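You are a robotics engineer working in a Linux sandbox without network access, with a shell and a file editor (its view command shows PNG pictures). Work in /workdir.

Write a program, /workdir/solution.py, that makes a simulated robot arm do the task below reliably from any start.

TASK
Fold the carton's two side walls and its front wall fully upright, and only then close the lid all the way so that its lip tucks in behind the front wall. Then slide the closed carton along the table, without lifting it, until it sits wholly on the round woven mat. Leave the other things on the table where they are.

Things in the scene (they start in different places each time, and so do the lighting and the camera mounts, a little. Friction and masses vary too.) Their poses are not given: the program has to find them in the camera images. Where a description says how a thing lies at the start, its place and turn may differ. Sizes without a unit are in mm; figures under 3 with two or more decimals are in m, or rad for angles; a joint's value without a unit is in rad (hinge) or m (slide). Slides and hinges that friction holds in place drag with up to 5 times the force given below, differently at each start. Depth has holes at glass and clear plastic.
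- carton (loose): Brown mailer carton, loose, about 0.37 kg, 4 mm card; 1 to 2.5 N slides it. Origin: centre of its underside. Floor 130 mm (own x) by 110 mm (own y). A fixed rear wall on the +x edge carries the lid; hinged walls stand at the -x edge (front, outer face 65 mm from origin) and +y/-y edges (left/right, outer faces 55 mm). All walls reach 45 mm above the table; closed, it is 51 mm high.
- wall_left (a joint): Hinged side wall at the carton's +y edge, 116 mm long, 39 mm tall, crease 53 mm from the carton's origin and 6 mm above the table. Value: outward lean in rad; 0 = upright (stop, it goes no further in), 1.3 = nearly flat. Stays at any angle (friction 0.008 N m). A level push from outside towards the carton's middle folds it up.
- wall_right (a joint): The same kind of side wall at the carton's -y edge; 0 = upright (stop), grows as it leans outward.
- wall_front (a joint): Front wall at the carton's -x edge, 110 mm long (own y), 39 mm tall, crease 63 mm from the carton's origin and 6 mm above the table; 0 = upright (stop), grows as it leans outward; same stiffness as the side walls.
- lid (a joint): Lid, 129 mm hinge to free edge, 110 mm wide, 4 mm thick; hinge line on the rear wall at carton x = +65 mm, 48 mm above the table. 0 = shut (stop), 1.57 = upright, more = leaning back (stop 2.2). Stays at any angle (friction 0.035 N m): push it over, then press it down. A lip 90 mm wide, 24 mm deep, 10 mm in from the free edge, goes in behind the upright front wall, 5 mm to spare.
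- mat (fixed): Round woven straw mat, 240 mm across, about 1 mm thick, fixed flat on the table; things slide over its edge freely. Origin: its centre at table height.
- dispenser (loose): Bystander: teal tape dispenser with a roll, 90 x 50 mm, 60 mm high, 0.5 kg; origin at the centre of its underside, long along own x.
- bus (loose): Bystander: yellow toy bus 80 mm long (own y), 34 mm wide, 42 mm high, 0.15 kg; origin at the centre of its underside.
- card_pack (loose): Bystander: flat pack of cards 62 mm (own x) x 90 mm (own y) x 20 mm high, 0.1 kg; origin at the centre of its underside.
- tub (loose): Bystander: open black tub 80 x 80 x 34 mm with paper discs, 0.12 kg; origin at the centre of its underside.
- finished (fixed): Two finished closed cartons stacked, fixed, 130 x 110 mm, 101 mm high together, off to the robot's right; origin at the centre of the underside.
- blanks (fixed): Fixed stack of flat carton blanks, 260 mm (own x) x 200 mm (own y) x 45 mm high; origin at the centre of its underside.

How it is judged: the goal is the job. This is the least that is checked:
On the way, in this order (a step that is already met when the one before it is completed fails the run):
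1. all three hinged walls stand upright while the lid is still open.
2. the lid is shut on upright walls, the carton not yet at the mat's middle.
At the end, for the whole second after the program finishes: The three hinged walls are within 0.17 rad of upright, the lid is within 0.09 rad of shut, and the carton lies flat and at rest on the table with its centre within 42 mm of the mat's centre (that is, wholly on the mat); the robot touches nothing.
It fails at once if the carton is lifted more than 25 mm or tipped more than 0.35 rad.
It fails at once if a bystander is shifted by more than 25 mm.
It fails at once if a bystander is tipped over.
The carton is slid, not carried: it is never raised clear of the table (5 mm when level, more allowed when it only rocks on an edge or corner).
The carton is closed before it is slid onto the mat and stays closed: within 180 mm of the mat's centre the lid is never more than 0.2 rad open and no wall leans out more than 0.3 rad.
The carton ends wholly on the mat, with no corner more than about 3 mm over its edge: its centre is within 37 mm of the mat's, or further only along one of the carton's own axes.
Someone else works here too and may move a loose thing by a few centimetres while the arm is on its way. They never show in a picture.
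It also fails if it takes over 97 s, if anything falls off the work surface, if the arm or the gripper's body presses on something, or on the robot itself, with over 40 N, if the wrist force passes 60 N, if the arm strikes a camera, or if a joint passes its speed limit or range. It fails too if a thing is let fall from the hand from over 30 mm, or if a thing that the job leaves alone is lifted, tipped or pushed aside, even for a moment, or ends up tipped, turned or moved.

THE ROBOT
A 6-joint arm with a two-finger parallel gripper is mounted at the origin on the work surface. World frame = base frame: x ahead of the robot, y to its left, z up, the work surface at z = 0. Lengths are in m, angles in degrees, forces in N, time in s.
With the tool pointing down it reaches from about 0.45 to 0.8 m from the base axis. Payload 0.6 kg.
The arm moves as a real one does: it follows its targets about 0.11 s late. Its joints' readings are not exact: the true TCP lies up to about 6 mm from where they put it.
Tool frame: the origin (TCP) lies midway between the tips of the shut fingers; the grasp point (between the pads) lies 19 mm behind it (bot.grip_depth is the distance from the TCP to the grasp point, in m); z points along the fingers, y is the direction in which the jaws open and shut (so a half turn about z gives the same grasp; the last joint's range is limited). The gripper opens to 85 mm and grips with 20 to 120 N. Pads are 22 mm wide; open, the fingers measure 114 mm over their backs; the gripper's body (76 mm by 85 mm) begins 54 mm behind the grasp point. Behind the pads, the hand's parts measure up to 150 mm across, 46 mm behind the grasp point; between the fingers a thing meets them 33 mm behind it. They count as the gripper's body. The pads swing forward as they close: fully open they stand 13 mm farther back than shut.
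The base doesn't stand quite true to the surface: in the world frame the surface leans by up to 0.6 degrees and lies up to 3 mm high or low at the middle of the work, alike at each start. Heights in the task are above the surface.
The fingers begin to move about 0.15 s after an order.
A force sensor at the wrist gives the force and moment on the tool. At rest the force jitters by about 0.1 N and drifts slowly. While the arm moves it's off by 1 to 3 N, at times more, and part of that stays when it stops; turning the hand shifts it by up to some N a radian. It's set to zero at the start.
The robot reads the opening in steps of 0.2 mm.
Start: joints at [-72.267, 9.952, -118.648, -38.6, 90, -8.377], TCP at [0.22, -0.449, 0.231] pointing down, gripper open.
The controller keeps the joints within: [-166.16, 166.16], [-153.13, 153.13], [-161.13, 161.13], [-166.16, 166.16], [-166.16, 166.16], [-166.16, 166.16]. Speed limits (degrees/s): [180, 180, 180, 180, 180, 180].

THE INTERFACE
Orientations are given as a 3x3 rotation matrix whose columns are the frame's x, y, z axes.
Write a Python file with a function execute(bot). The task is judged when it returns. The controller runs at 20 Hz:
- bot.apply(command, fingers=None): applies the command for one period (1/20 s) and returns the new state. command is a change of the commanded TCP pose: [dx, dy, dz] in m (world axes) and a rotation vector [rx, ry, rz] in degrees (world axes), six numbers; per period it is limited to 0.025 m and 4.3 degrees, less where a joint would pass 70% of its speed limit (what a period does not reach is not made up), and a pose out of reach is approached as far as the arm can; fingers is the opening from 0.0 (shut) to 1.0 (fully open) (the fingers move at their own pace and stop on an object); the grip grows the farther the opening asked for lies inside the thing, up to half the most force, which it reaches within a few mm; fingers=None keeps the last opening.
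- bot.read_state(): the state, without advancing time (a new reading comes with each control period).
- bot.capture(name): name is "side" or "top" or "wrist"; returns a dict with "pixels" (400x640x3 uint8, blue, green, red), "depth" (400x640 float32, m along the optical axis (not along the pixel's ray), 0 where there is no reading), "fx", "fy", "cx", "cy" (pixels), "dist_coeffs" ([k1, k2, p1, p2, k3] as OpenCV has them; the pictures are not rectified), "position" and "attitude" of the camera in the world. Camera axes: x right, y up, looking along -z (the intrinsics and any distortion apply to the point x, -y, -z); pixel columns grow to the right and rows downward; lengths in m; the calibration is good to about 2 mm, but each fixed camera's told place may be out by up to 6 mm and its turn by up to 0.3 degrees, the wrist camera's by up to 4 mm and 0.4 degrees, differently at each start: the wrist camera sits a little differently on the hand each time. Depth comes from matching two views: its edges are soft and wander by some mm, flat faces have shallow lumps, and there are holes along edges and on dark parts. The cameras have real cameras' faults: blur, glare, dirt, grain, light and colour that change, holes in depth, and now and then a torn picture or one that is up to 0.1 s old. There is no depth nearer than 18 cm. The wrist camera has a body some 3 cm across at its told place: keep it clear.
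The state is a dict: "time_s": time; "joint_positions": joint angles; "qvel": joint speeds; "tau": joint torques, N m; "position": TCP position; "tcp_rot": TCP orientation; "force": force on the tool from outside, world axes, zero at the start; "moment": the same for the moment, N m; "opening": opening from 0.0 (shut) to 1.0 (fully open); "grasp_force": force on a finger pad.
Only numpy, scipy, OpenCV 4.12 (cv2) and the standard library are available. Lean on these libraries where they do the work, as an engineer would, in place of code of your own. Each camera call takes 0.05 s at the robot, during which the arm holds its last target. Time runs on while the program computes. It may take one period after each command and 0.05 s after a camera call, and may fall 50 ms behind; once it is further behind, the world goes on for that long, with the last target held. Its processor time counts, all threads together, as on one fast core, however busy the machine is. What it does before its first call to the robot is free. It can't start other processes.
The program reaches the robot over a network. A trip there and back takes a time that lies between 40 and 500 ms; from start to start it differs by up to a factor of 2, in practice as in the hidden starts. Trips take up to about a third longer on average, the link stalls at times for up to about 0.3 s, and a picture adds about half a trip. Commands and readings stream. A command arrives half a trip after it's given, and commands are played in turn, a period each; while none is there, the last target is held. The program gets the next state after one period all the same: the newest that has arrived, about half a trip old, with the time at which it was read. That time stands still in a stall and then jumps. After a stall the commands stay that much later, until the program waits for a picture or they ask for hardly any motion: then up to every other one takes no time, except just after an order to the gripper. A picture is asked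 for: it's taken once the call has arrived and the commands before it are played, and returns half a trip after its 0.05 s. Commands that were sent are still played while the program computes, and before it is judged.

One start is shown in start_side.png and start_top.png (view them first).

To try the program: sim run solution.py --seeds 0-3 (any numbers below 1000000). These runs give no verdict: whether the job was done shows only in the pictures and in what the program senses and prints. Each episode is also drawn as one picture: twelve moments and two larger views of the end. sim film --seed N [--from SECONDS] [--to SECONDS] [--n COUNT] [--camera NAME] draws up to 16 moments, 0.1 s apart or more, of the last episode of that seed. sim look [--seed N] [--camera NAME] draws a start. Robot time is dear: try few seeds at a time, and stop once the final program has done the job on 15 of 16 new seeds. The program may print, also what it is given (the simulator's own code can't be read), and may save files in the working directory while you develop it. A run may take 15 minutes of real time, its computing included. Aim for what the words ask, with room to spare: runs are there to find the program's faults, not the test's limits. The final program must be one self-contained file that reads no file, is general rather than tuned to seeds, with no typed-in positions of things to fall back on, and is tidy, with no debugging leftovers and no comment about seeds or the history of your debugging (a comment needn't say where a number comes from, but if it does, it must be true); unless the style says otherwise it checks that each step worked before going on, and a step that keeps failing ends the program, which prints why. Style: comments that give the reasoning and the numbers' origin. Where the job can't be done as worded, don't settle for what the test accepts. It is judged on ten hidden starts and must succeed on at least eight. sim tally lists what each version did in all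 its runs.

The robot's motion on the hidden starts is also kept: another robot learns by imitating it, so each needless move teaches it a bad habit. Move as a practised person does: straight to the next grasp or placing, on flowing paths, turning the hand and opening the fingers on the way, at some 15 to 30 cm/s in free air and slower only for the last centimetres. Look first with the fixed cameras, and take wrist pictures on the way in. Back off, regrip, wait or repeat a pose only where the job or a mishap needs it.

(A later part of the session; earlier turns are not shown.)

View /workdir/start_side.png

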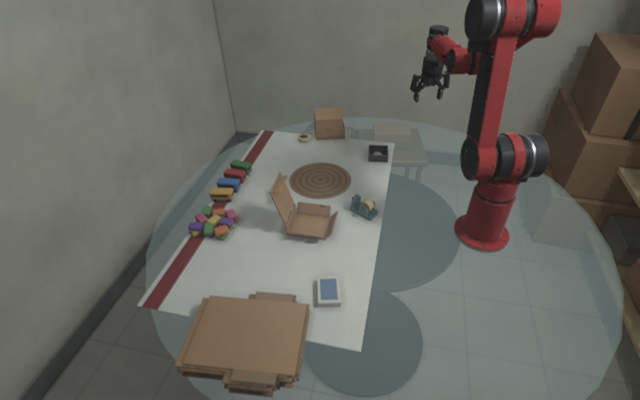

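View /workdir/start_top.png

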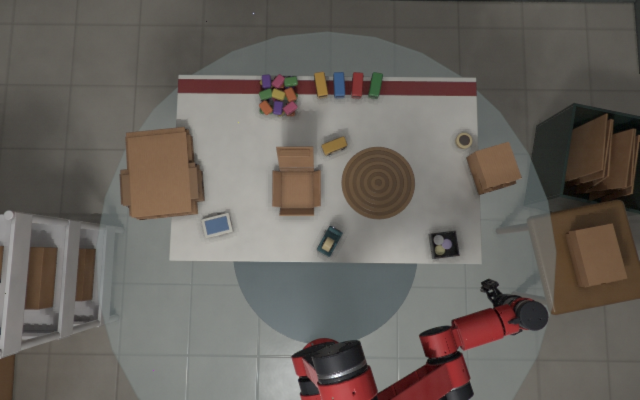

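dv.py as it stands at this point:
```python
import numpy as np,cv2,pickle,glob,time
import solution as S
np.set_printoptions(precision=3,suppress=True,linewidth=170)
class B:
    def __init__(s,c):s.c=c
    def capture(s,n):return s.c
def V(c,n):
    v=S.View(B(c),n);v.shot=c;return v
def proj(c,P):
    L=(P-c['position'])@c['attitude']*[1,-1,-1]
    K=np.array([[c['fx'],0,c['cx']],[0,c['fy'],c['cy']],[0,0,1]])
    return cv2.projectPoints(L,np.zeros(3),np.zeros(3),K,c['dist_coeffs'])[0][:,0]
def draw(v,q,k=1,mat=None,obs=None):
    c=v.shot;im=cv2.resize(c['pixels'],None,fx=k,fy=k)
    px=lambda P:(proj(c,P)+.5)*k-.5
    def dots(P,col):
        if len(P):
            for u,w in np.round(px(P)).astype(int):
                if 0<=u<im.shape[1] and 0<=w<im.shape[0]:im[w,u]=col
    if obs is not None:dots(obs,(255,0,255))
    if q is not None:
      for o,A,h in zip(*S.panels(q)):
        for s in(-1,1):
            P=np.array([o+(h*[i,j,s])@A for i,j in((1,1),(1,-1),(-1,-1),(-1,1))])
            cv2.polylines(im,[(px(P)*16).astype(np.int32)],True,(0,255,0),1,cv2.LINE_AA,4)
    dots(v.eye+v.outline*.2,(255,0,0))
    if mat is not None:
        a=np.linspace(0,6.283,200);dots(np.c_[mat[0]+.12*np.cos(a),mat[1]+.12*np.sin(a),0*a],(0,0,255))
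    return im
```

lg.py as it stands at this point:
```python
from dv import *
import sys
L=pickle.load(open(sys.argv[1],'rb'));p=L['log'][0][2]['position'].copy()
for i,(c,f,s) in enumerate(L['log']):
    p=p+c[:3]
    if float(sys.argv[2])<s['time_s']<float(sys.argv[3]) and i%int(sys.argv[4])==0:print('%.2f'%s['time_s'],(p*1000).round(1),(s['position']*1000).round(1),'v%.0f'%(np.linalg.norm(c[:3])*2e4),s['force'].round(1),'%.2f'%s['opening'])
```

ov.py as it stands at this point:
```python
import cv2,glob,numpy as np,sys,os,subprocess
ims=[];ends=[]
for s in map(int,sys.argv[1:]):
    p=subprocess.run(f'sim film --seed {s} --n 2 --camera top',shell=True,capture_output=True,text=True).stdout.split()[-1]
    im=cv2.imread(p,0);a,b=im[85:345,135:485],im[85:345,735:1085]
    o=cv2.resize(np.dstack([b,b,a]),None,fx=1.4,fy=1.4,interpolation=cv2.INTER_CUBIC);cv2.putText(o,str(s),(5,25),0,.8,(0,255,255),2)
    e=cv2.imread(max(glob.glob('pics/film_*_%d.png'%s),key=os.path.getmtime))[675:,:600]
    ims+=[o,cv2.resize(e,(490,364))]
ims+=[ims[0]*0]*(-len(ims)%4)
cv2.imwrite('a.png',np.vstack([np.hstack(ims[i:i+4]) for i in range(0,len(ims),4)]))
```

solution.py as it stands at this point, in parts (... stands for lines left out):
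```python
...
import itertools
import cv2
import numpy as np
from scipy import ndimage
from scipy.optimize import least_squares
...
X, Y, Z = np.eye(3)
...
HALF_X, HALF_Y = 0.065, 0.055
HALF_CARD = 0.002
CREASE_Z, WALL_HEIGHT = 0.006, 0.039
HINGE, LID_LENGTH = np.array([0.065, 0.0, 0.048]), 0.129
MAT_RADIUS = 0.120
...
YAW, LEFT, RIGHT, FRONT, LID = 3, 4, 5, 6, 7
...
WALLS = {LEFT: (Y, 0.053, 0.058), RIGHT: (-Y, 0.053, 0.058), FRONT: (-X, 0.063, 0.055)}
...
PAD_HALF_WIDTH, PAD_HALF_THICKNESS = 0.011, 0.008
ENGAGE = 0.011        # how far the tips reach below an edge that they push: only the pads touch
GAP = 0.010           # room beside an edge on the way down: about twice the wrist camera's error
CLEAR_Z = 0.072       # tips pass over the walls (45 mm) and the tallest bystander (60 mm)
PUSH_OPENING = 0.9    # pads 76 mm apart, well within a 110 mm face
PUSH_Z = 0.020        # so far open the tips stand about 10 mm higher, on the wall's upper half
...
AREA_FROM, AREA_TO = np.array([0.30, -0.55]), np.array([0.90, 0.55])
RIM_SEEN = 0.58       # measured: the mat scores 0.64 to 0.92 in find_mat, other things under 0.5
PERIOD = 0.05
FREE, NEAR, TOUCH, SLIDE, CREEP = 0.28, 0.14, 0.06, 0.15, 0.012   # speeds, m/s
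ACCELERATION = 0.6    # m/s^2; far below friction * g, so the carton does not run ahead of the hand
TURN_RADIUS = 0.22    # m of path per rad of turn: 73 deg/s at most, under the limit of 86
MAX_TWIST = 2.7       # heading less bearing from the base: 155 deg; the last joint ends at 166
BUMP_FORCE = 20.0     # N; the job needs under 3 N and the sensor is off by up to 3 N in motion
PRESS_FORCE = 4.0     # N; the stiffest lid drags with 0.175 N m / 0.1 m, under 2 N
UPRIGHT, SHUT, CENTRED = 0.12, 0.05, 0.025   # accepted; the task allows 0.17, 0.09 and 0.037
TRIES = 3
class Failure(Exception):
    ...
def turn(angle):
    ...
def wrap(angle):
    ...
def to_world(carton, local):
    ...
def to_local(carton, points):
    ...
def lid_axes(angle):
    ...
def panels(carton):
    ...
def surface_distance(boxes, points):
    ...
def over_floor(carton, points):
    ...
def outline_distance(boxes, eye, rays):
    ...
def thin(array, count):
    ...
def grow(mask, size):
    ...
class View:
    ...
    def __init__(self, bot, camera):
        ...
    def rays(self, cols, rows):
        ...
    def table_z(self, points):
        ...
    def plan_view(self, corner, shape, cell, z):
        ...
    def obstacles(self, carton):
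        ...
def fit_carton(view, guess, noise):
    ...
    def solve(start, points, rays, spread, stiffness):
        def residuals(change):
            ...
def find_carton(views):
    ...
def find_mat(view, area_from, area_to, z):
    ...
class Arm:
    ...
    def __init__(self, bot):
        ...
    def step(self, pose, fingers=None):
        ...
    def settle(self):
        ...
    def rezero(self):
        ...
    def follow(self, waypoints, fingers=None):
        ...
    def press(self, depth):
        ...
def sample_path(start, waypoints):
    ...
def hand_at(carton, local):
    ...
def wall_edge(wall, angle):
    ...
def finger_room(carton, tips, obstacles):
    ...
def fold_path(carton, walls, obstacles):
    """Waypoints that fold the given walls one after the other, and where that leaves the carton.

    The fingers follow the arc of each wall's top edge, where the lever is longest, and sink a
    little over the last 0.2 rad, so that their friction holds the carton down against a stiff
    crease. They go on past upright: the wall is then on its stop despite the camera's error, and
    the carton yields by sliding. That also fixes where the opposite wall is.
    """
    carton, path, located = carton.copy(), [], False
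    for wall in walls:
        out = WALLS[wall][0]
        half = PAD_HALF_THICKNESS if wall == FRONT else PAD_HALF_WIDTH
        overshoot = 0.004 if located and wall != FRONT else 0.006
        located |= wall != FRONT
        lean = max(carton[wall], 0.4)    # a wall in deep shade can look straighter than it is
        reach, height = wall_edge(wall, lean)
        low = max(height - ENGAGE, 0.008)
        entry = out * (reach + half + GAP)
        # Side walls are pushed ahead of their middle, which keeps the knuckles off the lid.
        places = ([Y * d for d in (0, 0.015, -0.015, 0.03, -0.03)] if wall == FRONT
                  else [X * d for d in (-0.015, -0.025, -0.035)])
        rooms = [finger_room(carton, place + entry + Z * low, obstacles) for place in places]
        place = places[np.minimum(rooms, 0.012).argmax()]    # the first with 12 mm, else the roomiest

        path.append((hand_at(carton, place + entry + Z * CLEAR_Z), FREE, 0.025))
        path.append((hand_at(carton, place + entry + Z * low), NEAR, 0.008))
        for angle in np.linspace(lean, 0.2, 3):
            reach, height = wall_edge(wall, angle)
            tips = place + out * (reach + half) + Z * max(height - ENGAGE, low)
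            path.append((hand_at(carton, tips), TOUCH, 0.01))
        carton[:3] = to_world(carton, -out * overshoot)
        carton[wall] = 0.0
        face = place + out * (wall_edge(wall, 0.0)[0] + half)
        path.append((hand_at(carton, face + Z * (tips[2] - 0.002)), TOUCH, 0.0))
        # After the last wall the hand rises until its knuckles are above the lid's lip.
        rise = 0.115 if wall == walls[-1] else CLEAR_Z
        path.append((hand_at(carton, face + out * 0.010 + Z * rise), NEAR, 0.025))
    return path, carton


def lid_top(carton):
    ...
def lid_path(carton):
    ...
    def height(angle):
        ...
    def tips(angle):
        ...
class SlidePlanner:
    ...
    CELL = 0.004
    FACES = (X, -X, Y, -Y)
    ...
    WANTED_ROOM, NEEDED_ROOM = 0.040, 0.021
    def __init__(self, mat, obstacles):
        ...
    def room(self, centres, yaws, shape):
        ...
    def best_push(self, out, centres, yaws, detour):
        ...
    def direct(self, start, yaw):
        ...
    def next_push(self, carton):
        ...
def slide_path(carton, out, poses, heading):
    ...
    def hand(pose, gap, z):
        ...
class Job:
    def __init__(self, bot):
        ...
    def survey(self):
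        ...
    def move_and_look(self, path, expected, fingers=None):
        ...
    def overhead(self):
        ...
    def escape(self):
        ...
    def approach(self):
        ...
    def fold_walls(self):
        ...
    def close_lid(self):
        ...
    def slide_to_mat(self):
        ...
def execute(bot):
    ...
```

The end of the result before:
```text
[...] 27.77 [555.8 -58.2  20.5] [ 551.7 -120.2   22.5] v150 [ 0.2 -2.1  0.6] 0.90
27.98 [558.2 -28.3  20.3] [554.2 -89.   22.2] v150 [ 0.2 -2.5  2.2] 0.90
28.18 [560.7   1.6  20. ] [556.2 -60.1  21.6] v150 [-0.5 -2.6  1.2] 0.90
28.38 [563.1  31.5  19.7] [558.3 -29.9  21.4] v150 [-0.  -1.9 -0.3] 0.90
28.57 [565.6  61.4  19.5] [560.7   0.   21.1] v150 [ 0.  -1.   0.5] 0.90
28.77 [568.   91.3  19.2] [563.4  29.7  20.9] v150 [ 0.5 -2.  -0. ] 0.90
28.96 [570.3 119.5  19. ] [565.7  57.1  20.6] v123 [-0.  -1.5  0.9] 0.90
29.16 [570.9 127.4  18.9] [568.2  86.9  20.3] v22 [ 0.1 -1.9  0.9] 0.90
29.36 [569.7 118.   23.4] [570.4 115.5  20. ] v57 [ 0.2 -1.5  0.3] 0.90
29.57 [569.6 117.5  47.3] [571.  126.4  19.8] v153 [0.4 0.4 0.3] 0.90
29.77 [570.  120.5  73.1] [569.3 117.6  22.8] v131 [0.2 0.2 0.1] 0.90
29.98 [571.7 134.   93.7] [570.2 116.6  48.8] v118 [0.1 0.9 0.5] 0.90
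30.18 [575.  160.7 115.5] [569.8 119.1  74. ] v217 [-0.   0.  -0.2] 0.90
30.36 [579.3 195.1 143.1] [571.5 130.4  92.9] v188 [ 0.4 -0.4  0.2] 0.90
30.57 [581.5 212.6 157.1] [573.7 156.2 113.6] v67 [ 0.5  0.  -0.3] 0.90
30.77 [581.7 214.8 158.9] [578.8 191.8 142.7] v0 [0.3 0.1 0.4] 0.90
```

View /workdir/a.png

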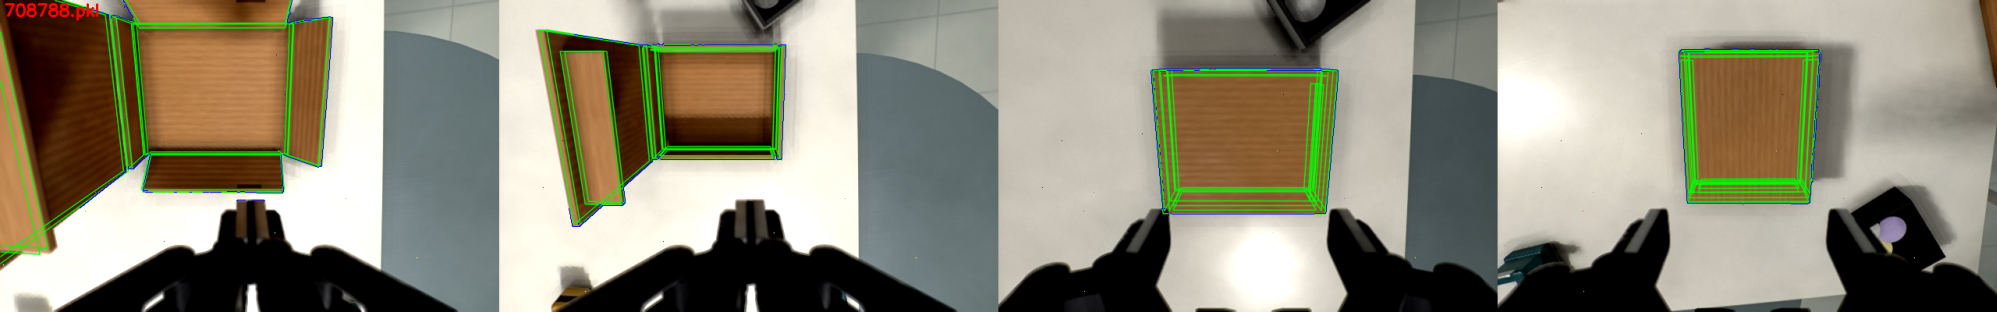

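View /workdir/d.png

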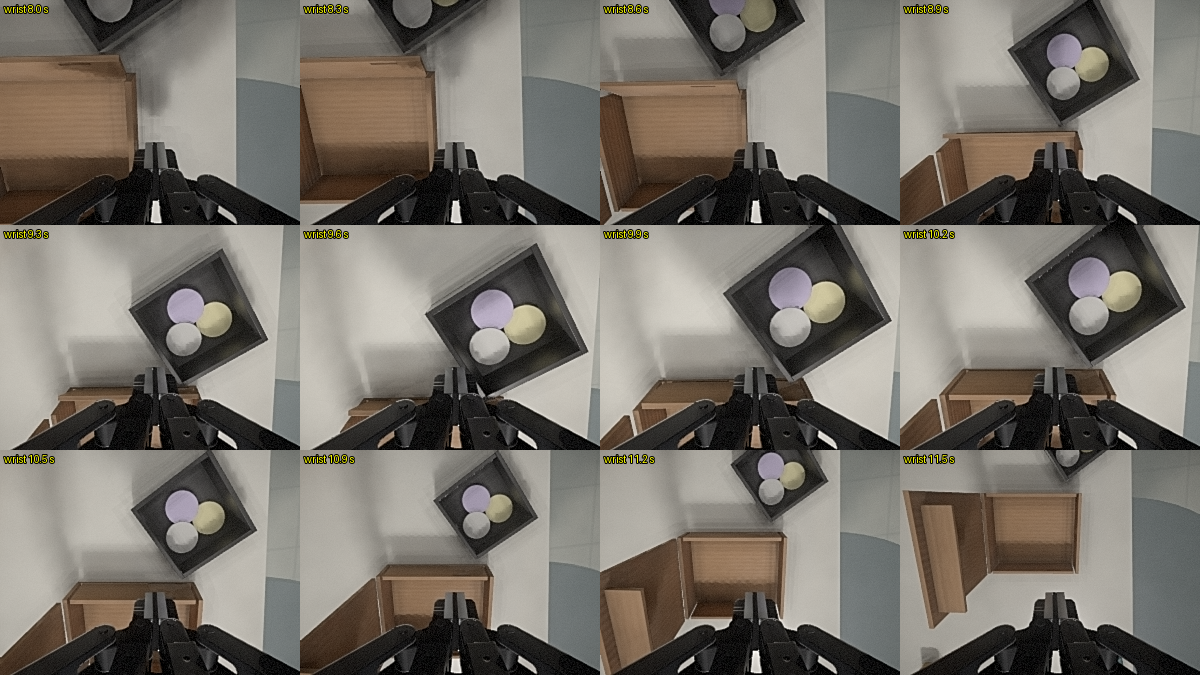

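```bash
cd /workdir && cat > t15.py <<'E'
from dv import *
import sys
for f in sorted(glob.glob('data/r*.pkl')):
    L=pickle.load(open(f,'rb'));vs=[V(s[1],s[0]) for s in L['shots'][:2]];c0=S.find_carton(vs);o=vs[0].obstacles(c0)
    i,g,q=[x for x in L['fits'] if L['shots'][x[0]][0]=='wrist'][0];w=V(L['shots'][i][1],'wrist');n=w.obstacles(q);a=np.vstack([o,n])
    for wall in(4,5,6):
        out=S.WALLS[wall][0];r,h=S.wall_edge(wall,max(q[wall],.4));low=max(h-.011,.008);e=out*(r+(.008 if wall==6 else .011)+.01)
        R=np.array([S.finger_room(q,(S.Y if wall==6 else S.X)*d+e+S.Z*low,a) for d in np.arange(-.035,.036,.01)])
        if R.min()<.02:print(f[-10:],wall,len(n),(R*1e3).round(),'lid %.2f low %.3f'%(q[7],low))
im=np.zeros((600,600,3),np.uint8)
def pl(P,col):
    for x,y,z in S.to_local(q,P):cv2.circle(im,(int(300+x*2000),int(300-y*2000)),2,col,-1)
pl(o,(0,0,255))
for i,g,q2 in L['fits'][2:4]:pl(V(L['shots'][i][1],'wrist').obstacles(q2),(0,255,0))
cv2.rectangle(im,(170,190),(430,410),(255,255,255));pl(np.array([[.4389,-.3532,0]]),(255,255,0))
l=S.to_local(q,o);k=(abs(l[:,0]+.04)<.06)&(l[:,1]<-.07)&(l[:,1]>-.13);print(np.c_[l[k,:2],o[k,2]])
cv2.imwrite('a.png',im)
E
OMP_NUM_THREADS=1 python3 t15.py
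```

View /workdir/a.png

```text
941289.pkl 6 1270 [10. 10. 10. 13. 20. 28. 34. 41.] lid 1.75 low 0.028
387868.pkl 5 0 [ 0.  0.  0.  0.  4.  6. 12. 19.] lid 1.66 low 0.030
389261.pkl 5 160 [ 0.  0.  1.  9. 17. 26. 35. 43.] lid 1.84 low 0.026
705741.pkl 5 142 [ 0.  0.  1.  9. 17. 26. 35. 43.] lid 1.84 low 0.026
274963.pkl 5 0 [ 0.  0.  0.  0.  4.  5. 12. 19.] lid 1.67 low 0.030
416899.pkl 5 0 [ 0.  0.  0.  0.  4.  5. 11. 18.] lid 1.67 low 0.030
708788.pkl 5 0 [ 0.  0.  0.  0.  4.  5. 11. 18.] lid 1.67 low 0.030
[[ 0.013 -0.124  0.016]
 [ 0.004 -0.111  0.019]
 [ 0.005 -0.116  0.027]
 [ 0.005 -0.122  0.027]
 [ 0.005 -0.127  0.027]
 [-0.003 -0.11   0.027]
 [-0.003 -0.114  0.027]
 [-0.003 -0.119  0.027]
 [-0.002 -0.125  0.027]
 [-0.01  -0.11   0.027]
 [-0.01  -0.113  0.027]
 [-0.009 -0.119  0.027]
 [-0.008 -0.125  0.027]
 [-0.019 -0.079  0.025]
 [-0.019 -0.086  0.025]
 [-0.018 -0.091  0.025]
 [-0.017 -0.098  0.018]
 [-0.017 -0.103  0.012]
 [-0.017 -0.109  0.027]
 [-0.016 -0.116  0.027]
 [-0.016 -0.12   0.027]
 [-0.015 -0.126  0.027]
 [-0.026 -0.079  0.027]
 [-0.026 -0.082  0.027]
 [-0.025 -0.09   0.027]
 [-0.024 -0.098  0.02 ]
 [-0.024 -0.103  0.017]
 [-0.022 -0.112  0.017]
 [-0.022 -0.117  0.027]
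 [-0.021 -0.123  0.027]
 [-0.032 -0.08   0.027]
 [-0.033 -0.082  0.027]
 [-0.032 -0.09   0.027]
 [-0.031 -0.097  0.025]
 [-0.03  -0.105  0.017]
 [-0.039 -0.081  0.027]
 [-0.039 -0.084  0.027]
 [-0.038 -0.09   0.027]
 [-0.037 -0.099  0.025]
 [-0.036 -0.106  0.017]
 [-0.045 -0.082  0.021]
 [-0.045 -0.088  0.025]
 [-0.045 -0.091  0.025]
 [-0.043 -0.099  0.025]
 [-0.042 -0.108  0.014]]
```

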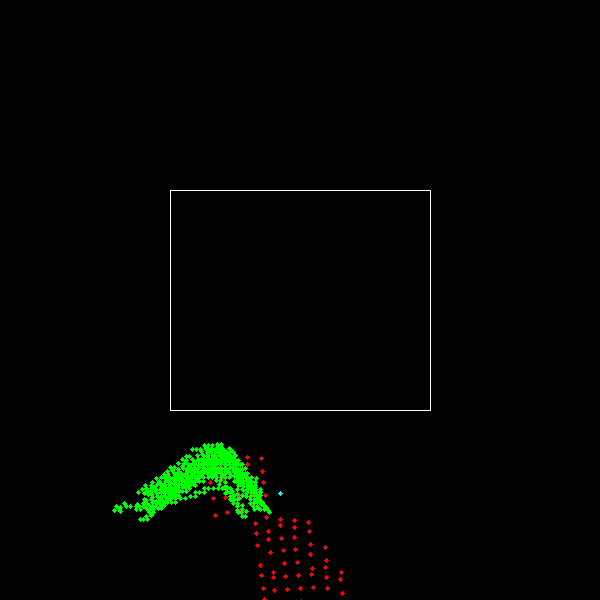

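```bash
cd /workdir && cp solution.py v3.py && python3 - <<'E'
s=open('solution.py').read()
a=s.index("        # Side walls are pushed ahead of their middle");b=s.index("        carton[:3] = to_world(carton, -out * overshoot)")
s=s[:a]+'''        spots = ([Y * d for d in (0, 0.015, -0.015, 0.03, -0.03)] if wall == FRONT
                 else [X * d for d in (-0.015, -0.025, -0.035, 0, 0.015)])
        rooms = [finger_room(carton, spot + entry + Z * low, obstacles) for spot in spots]
        spot = spots[np.minimum(rooms, 0.012).argmax()]    # the first with 12 mm, else the roomiest
        # On a side wall the push ends ahead of the middle, which keeps the knuckles off the lid.
        place = spot if wall == FRONT else X * min(spot[0], -0.015)

        path.append((hand_at(carton, spot + entry + Z * CLEAR_Z), FREE, 0.025))
        path.append((hand_at(carton, spot + entry + Z * low), NEAR, 0.008))
        for angle, along in zip(np.linspace(lean, 0.2, 3), np.linspace(spot, place, 4)[1:]):
            reach, height = wall_edge(wall, angle)
            tips = along + out * (reach + half) + Z * max(height - ENGAGE, low)
            path.append((hand_at(carton, tips), TOUCH, 0.01))
'''+s[b:]
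open('solution.py','w').write(s)
E
diff v3.py solution.py; cat > t16.py <<'E'
from dv import *
import v3
for f in sorted(glob.glob('data/r*.pkl')):
    L=pickle.load(open(f,'rb'));vs=[V(s[1],s[0]) for s in L['shots'][:2]];c0=S.find_carton(vs);o=vs[0].obstacles(c0)
    i,g,q=[x for x in L['fits'] if L['shots'][x[0]][0]=='wrist'][0];a=np.vstack([o,V(L['shots'][i][1],'wrist').obstacles(q)])
    A,Bq=[np.array([p[0] for p in M.fold_path(q,[4,6,5],a)[0]]) for M in(S,v3)];print(f[-10:-4],'%.4f'%abs(A-Bq).max(),end=' | ')
E
OMP_NUM_THREADS=1 python3 t16.py; echo; cat solution.py hook.py > dbg.py; sim run dbg.py --seeds 13,15; sim tally | tail -1
```

```text
461,465c461,466
<         # Side walls are pushed ahead of their middle, which keeps the knuckles off the lid.
<         places = ([Y * d for d in (0, 0.015, -0.015, 0.03, -0.03)] if wall == FRONT
<                   else [X * d for d in (-0.015, -0.025, -0.035)])
<         rooms = [finger_room(carton, place + entry + Z * low, obstacles) for place in places]
<         place = places[np.minimum(rooms, 0.012).argmax()]    # the first with 12 mm, else the roomiest
---
>         spots = ([Y * d for d in (0, 0.015, -0.015, 0.03, -0.03)] if wall == FRONT
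>                  else [X * d for d in (-0.015, -0.025, -0.035, 0, 0.015)])
>         rooms = [finger_room(carton, spot + entry + Z * low, obstacles) for spot in spots]
>         spot = spots[np.minimum(rooms, 0.012).argmax()]    # the first with 12 mm, else the roomiest
>         # On a side wall the push ends ahead of the middle, which keeps the knuckles off the lid.
>         place = spot if wall == FRONT else X * min(spot[0], -0.015)
467,469c468,470
<         path.append((hand_at(carton, place + entry + Z * CLEAR_Z), FREE, 0.025))
<         path.append((hand_at(carton, place + entry + Z * low), NEAR, 0.008))
<         for angle in np.linspace(lean, 0.2, 3):
---
>         path.append((hand_at(carton, spot + entry + Z * CLEAR_Z), FREE, 0.025))
>         path.append((hand_at(carton, spot + entry + Z * low), NEAR, 0.008))
>         for angle, along in zip(np.linspace(lean, 0.2, 3), np.linspace(spot, place, 4)[1:]):
471c472
<             tips = place + out * (reach + half) + Z * max(height - ENGAGE, low)
---
>             tips = along + out * (reach + half) + Z * max(height - ENGAGE, low)
941289 0.0000 | 941316 0.0000 | 084203 0.0000 | 084313 0.0000 | 084760 0.0000 | 084922 0.0000 | 102103 0.0000 | 102611 0.0000 | 372335 0.0000 | 372773 0.0000 | 373537 0.0000 | 373680 0.0000 | 387085 0.0000 | 387868 0.0298 | 387915 0.0000 | 389261 0.0122 | 672649 0.0000 | 704165 0.0000 | 705741 0.0122 | 952121 0.0000 | 971251 0.0000 | 004549 0.0000 | 226309 0.0000 | 250240 0.0000 | 274963 0.0298 | 301489 0.0000 | 416899 0.0298 | 442457 0.0000 | 671689 0.0000 | 708788 0.0298 | 
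seed 13: ran (33.42 s, 0.28 s of it while the program computed)
  peaks (forces smoothed over 0.04 s; joint_speed as a share of its limit): {'wrist_N': 19.19, 'joint_speed': 0.42}; upsets: ['carton was moved 32 mm at 1.8 s']
  printed:
    t0.0 [ 0.487 -0.233  0.002 -0.124  0.658  0.371  0.597  1.635] d mm [ 4.5 -2.1  2. ] yaw 0.036
      mat (array([0.579, 0.194]), np.float32(0.86175))
    t3.2 [ 0.461 -0.259  0.    -0.125  0.627  0.432  0.626  1.668] d mm [-23.2 -28.3   0.2] yaw -0.001
    t12.0 [ 0.467 -0.261 -0.001 -0.124 -0.011  0.008  0.034  1.639] d mm [ 1.   0.3 -1.5] yaw 0.001
      press None from 0.0515 to 0.0475 read 0.0499
    t17.5 [ 0.465 -0.262  0.    -0.123 -0.011  0.008  0.035  0.003] d mm [-2.1 -0.6  1.4] yaw 0.001
      push [-1. -0. -0.] [ 0.544 -0.247 -0.123]
    t23.1 [ 0.543 -0.253 -0.001 -0.122 -0.011  0.008  0.035  0.02 ] d mm [-0.6 -5.3 -1. ] yaw 0.001
      mat (array([0.47, 0.19]), np.float32(0.10237784))
      push [-0. -1. -0.] [ 0.579  0.194 -0.122]
    t31.1 [ 0.574  0.194 -0.005 -0.126 -0.011  0.008  0.035  0.009] d mm [-5.  -0.8 -3.7] yaw -0.004
      mat (array([0.566, 0.193]), np.float32(0.8210912))
    done: the closed carton is 8 mm from the mat's centre
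    /workdir/data/r1799220810344.pkl
seed 15: ran (33.92 s, 0.24 s of it while the program computed)
  peaks (forces smoothed over 0.04 s; joint_speed as a share of its limit): {'wrist_N': 14.7, 'joint_speed': 0.39}
  printed:
    t0.0 [ 0.487  0.082  0.007 -0.624  0.697  0.58   0.555  1.818] d mm [-1.1 -1.6  6.5] yaw 0.002
      mat (array([ 0.552, -0.187]), np.float32(0.8763101))
    t4.5 [ 0.49   0.079 -0.002 -0.624  0.668  0.605  0.656  1.841] d mm [ 4.4 -1.6 -2.4] yaw 0.001
    t13.3 [ 0.503  0.073 -0.002 -0.626 -0.006  0.006  0.03   1.819] d mm [8.4 1.3 0.5] yaw -0.002
      press None from 0.0509 to 0.0448 read 0.0472
    t19.6 [ 0.501  0.074 -0.001 -0.627 -0.006  0.006  0.028 -0.   ] d mm [-2.4 -0.2  0.6] yaw -0.001
      push [-1. -0. -0.] [ 0.531  0.034 -0.627]
    t24.8 [ 0.533  0.039 -0.002 -0.631 -0.006  0.006  0.028  0.018] d mm [-1.5  5.1 -0.7] yaw -0.004
      mat (array([ 0.551, -0.185]), np.float32(0.44804776))
      push [0. 1. 0.] [ 0.552 -0.187  0.169]
    t31.8 [ 0.547 -0.187  0.     0.162 -0.006  0.006  0.028  0.006] d mm [-4.6  0.4  2.1] yaw -0.008
      mat (array([ 0.548, -0.188]), np.float32(0.81713355))
    done: the closed carton is 1 mm from the mat's centre
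    /workdir/data/r1799220811790.pkl
seed 13 drawn, picture: /workdir/pics/film_94_13.png
seed 15 drawn, picture: /workdir/pics/film_94_15.png
2 run
The program as it stands hasn't run.
```

```bash
cd /workdir && sim tally | tail -2 | head -1; OMP_NUM_THREADS=1 python3 lg.py data/r1799220810344.pkl 9.2 10.6 3
```

```text
version 19, dbg.py: 2 runs, on seeds 13,15; peak wrist force 19 N, highest fall 0 mm, largest shift of a thing to be left alone 0 mm
9.30 [ 467.6 -355.9   31.1] [ 465.6 -353.    63.7] v69 [ 0.5 -0.1  0.2] 0.00
9.45 [ 462.6 -349.6   28.2] [ 468.3 -356.8   51.6] v61 [0.3 0.4 0.8] 0.00
9.57 [ 455.8 -343.7   29. ] [ 468.3 -357.1   38.4] v60 [ 0.6  0.4 -0.2] 0.00
9.75 [ 448.2 -339.2   30.4] [ 464.9 -353.8   29.8] v60 [0.3 0.1 0.2] 0.00
9.89 [ 442.3 -333.    30.8] [ 459.1 -347.5   29. ] v57 [0.7 0.3 0.1] 0.00
10.03 [ 442.4 -324.9   29.8] [ 453.2 -342.6   31. ] v47 [0.6 0.3 0.2] 0.00
10.19 [ 442.5 -324.3   36.2] [ 445.5 -337.6   32.3] v74 [0.2 0.  0.1] -0.00
10.35 [ 442.3 -326.5   54.6] [ 442.5 -329.9   31.5] v138 [-0.  -0.1  0.7] 0.00
10.49 [ 441.9 -328.9   75.5] [ 442.3 -325.3   32.6] v140 [ 0.3 -0.6 -0.9] 0.00
```

```bash
cd /workdir && sim run solution.py --seeds 400-407 | grep -v drawn | grep -v printed: | cut -c1-220 | sed 's/(forces.*limit)//'; sim tally | tail -1; python3 ov.py 400 401 402 403 404 405 406 407
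```

View /workdir/a.png

```text
seed 400: ran (24.99 s, 0.06 s of it while the program computed)
  peaks : {'wrist_N': 16.59, 'joint_speed': 0.37}
    done: the closed carton is 10 mm from the mat's centre
seed 401: ran (26.66 s, 0.2 s of it while the program computed)
  peaks : {'wrist_N': 13.22, 'joint_speed': 0.35}; upsets: ['carton was moved 19 mm at 3.9 s']
    done: the closed carton is 5 mm from the mat's centre
seed 402: ran (25.49 s, 0.06 s of it while the program computed)
  peaks : {'wrist_N': 7.42, 'joint_speed': 0.37}; upsets: ['carton was moved 20 mm at 1.5 s']
    done: the closed carton is 4 mm from the mat's centre
seed 403: ran (25.22 s, 0.07 s of it while the program computed)
  peaks : {'wrist_N': 20.25, 'joint_speed': 0.3}; upsets: ['carton was moved 28 mm at 2.4 s']
    done: the closed carton is 9 mm from the mat's centre
seed 404: ran (25.69 s)
  peaks : {'wrist_N': 10.52, 'joint_speed': 0.38}; upsets: ['carton was moved 27 mm at 3.5 s']
    done: the closed carton is 6 mm from the mat's centre
seed 405: ran (25.07 s, 0.05 s of it while the program computed)
  peaks : {'wrist_N': 13.31, 'joint_speed': 0.33}
    done: the closed carton is 12 mm from the mat's centre
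seed 406: ran (24.89 s)
  peaks : {'wrist_N': 12.18, 'joint_speed': 0.32}
    done: the closed carton is 5 mm from the mat's centre
seed 407: ran (32.37 s, 0.2 s of it while the program computed)
  peaks : {'wrist_N': 20.03, 'joint_speed': 0.42}
    done: the closed carton is 4 mm from the mat's centre
8 run
version 20, solution.py as it stands: 8 runs, on seeds 400-407; peak wrist force 20 N, highest fall 0 mm, largest shift of a thing to be left alone 0 mm
```

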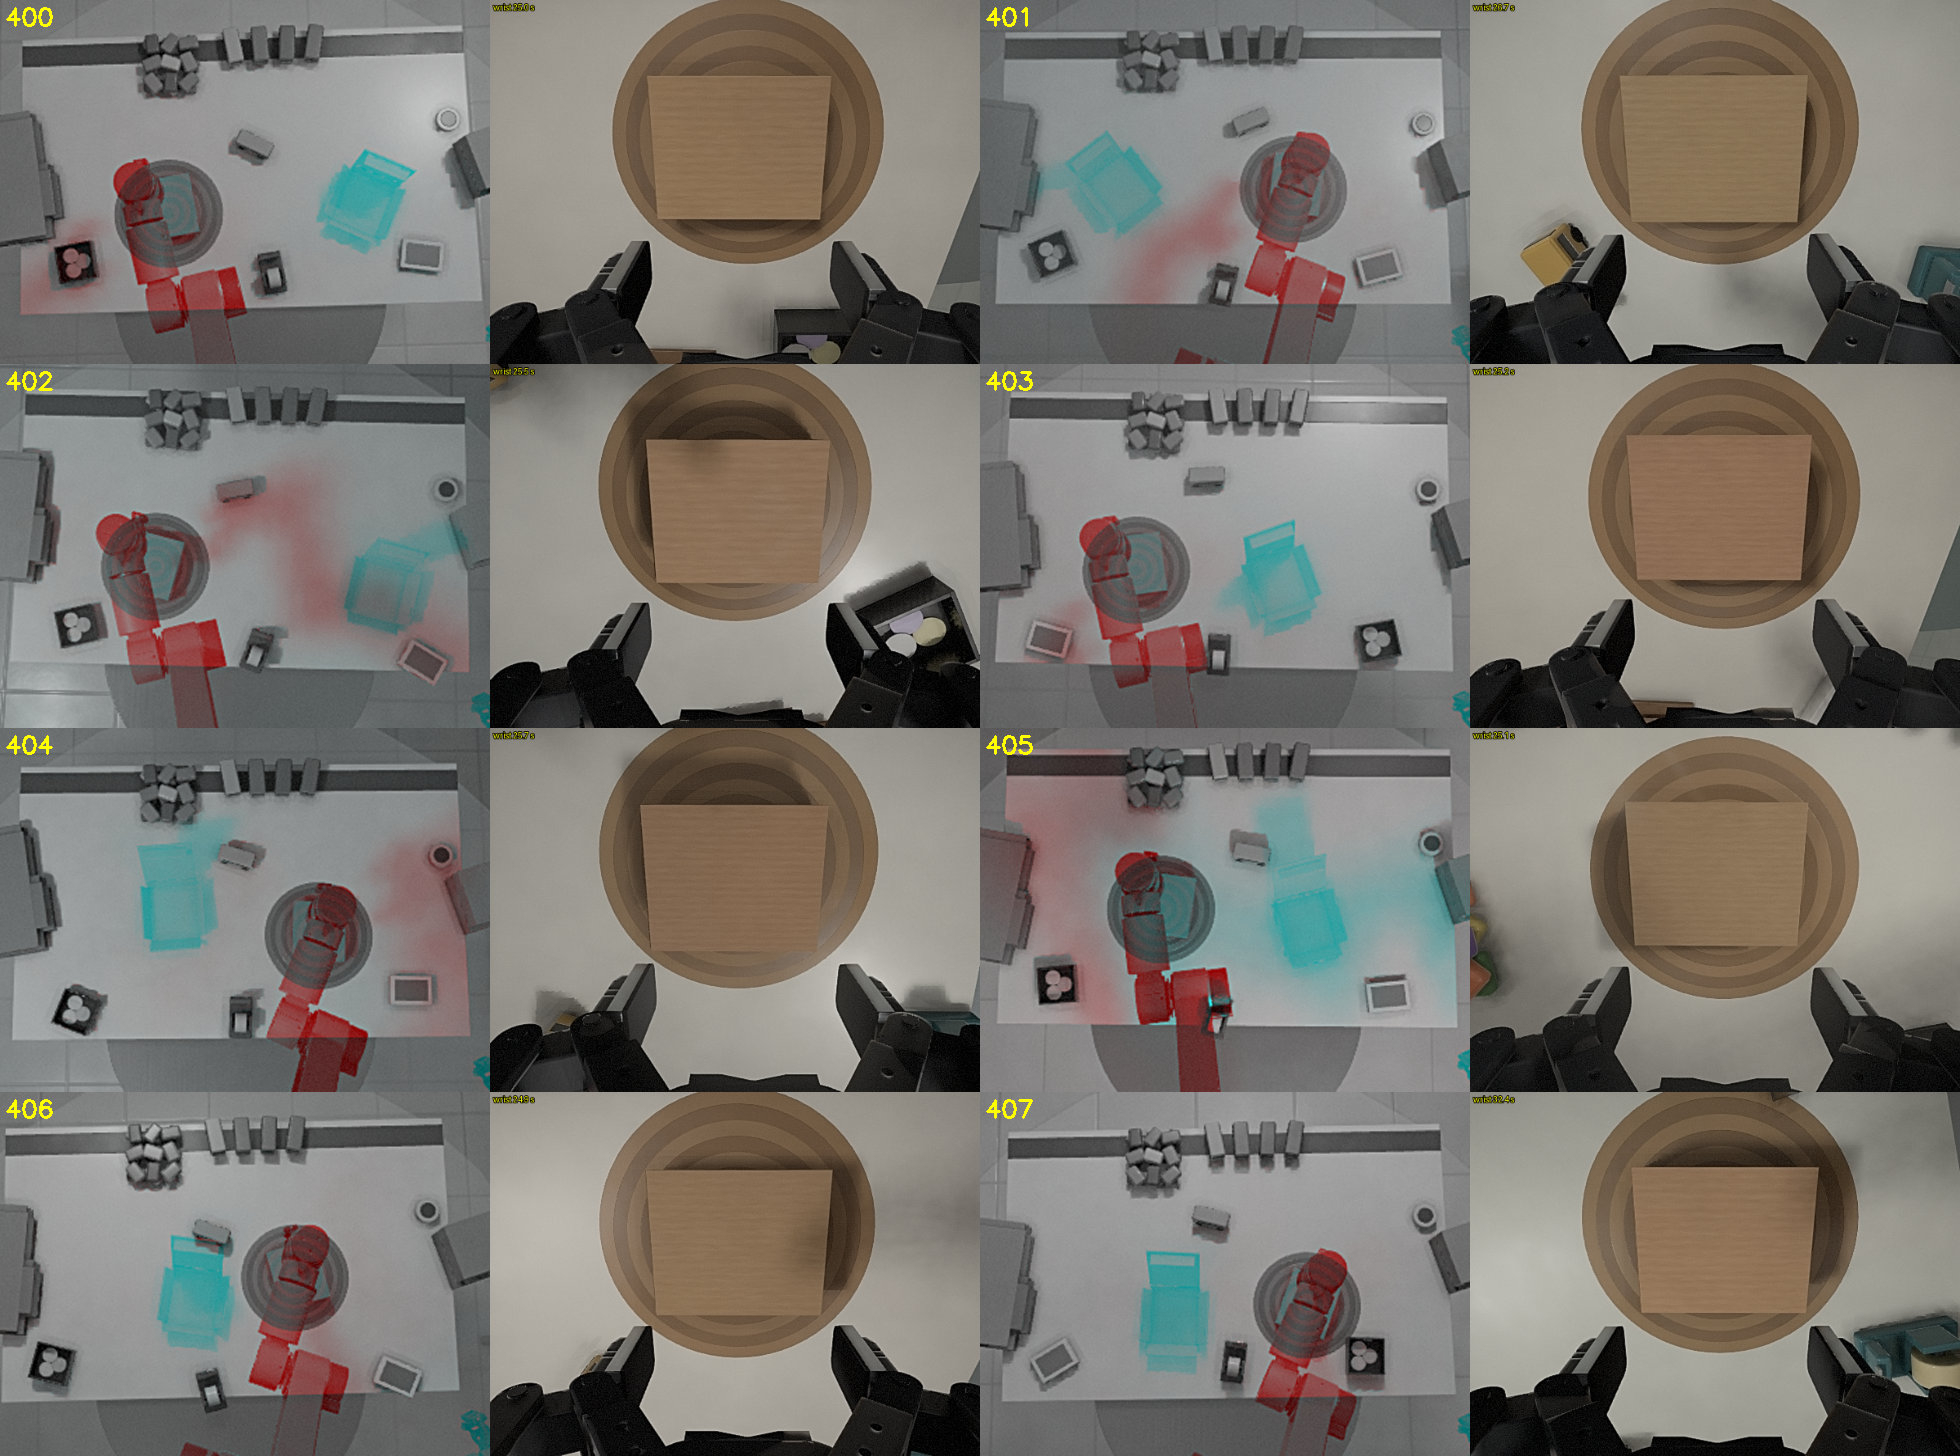

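```bash
cd /workdir && sim run solution.py --seeds 408-415 | grep -v drawn | grep -v printed: | cut -c1-220 | sed 's/(forces.*limit)//'; sim tally | tail -1; python3 ov.py 408 409 410 411 412 413 414 415; awk 'length>108' solution.py
```

View /workdir/a.png

```text
seed 408: ran (26.91 s, 0.16 s of it while the program computed)
  peaks : {'wrist_N': 15.5, 'joint_speed': 0.38}; upsets: ['carton was moved 26 mm at 3.0 s']
    done: the closed carton is 7 mm from the mat's centre
seed 409: ran (27.46 s)
  peaks : {'wrist_N': 17.58, 'joint_speed': 0.32}
    done: the closed carton is 1 mm from the mat's centre
seed 410: ran (25.19 s, 0.05 s of it while the program computed)
  peaks : {'wrist_N': 18.55, 'joint_speed': 0.29}
    done: the closed carton is 13 mm from the mat's centre
seed 411: ran (25.04 s, 0.1 s of it while the program computed)
  peaks : {'wrist_N': 12.95, 'joint_speed': 0.29}; upsets: ['carton was moved 29 mm at 2.6 s']
    done: the closed carton is 3 mm from the mat's centre
seed 412: ran (32.4 s, 0.37 s of it while the program computed)
  peaks : {'wrist_N': 19.15, 'joint_speed': 0.38}
    done: the closed carton is 1 mm from the mat's centre
seed 413: ran (32.04 s, 0.25 s of it while the program computed)
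  peaks : {'wrist_N': 13.59, 'joint_speed': 0.37}; upsets: ['carton was moved 29 mm at 3.6 s']
    done: the closed carton is 7 mm from the mat's centre
seed 414: ran (25.16 s, 0.1 s of it while the program computed)
  peaks : {'wrist_N': 12.18, 'joint_speed': 0.33}
    done: the closed carton is 4 mm from the mat's centre
seed 415: ran (24.27 s)
  peaks : {'wrist_N': 12.43, 'joint_speed': 0.35}
    done: the closed carton is 8 mm from the mat's centre
8 run
version 20, solution.py as it stands: 16 runs, on seeds 400-415; peak wrist force 20 N, highest fall 0 mm, largest shift of a thing to be left alone 0 mm
```

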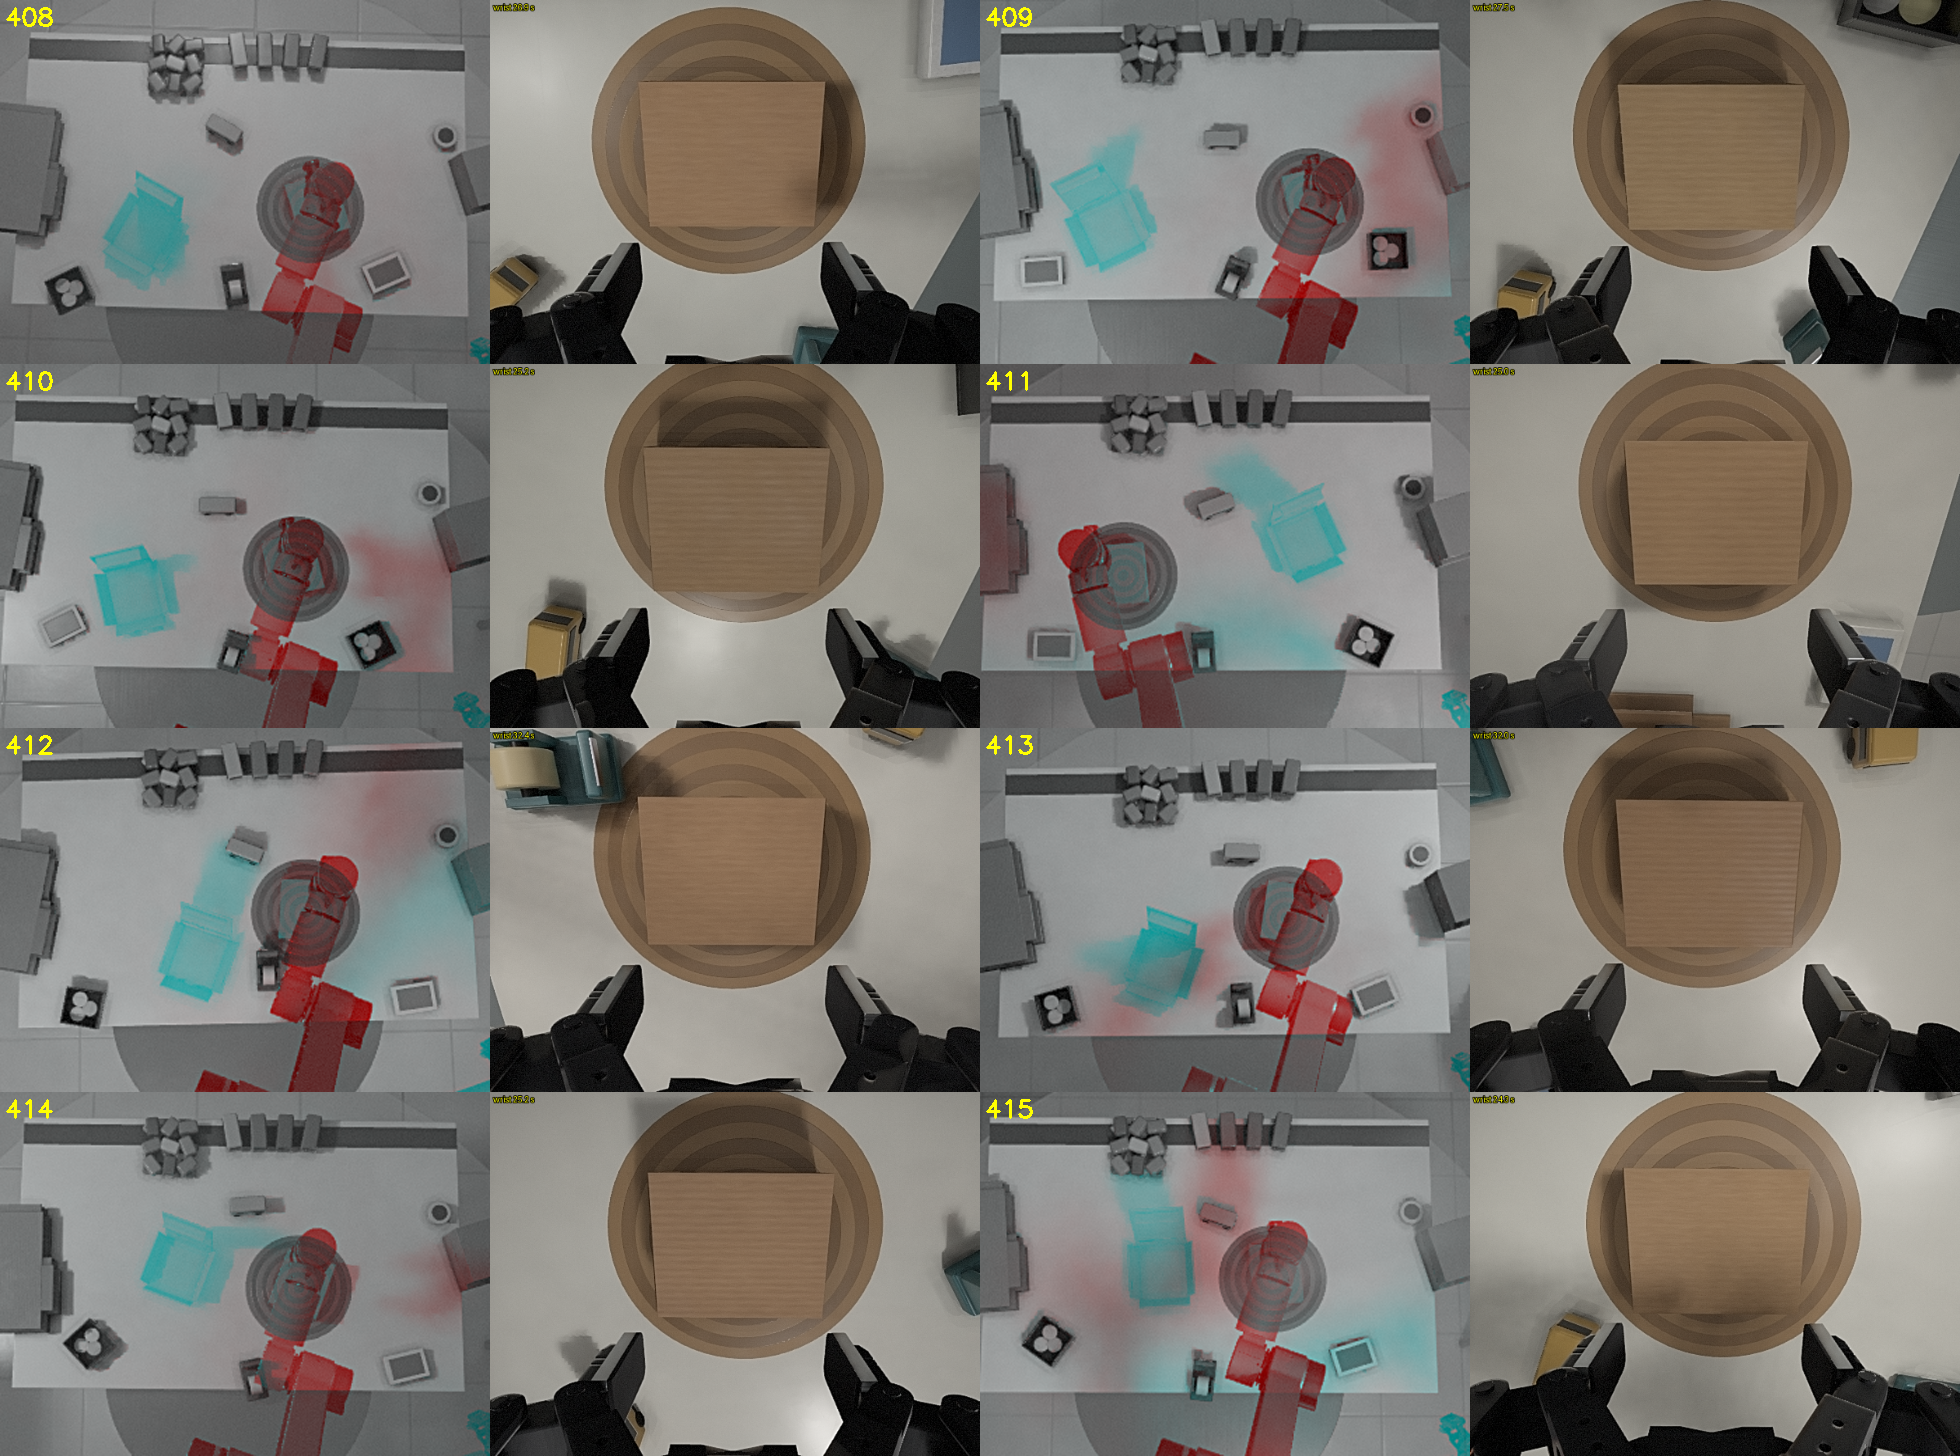

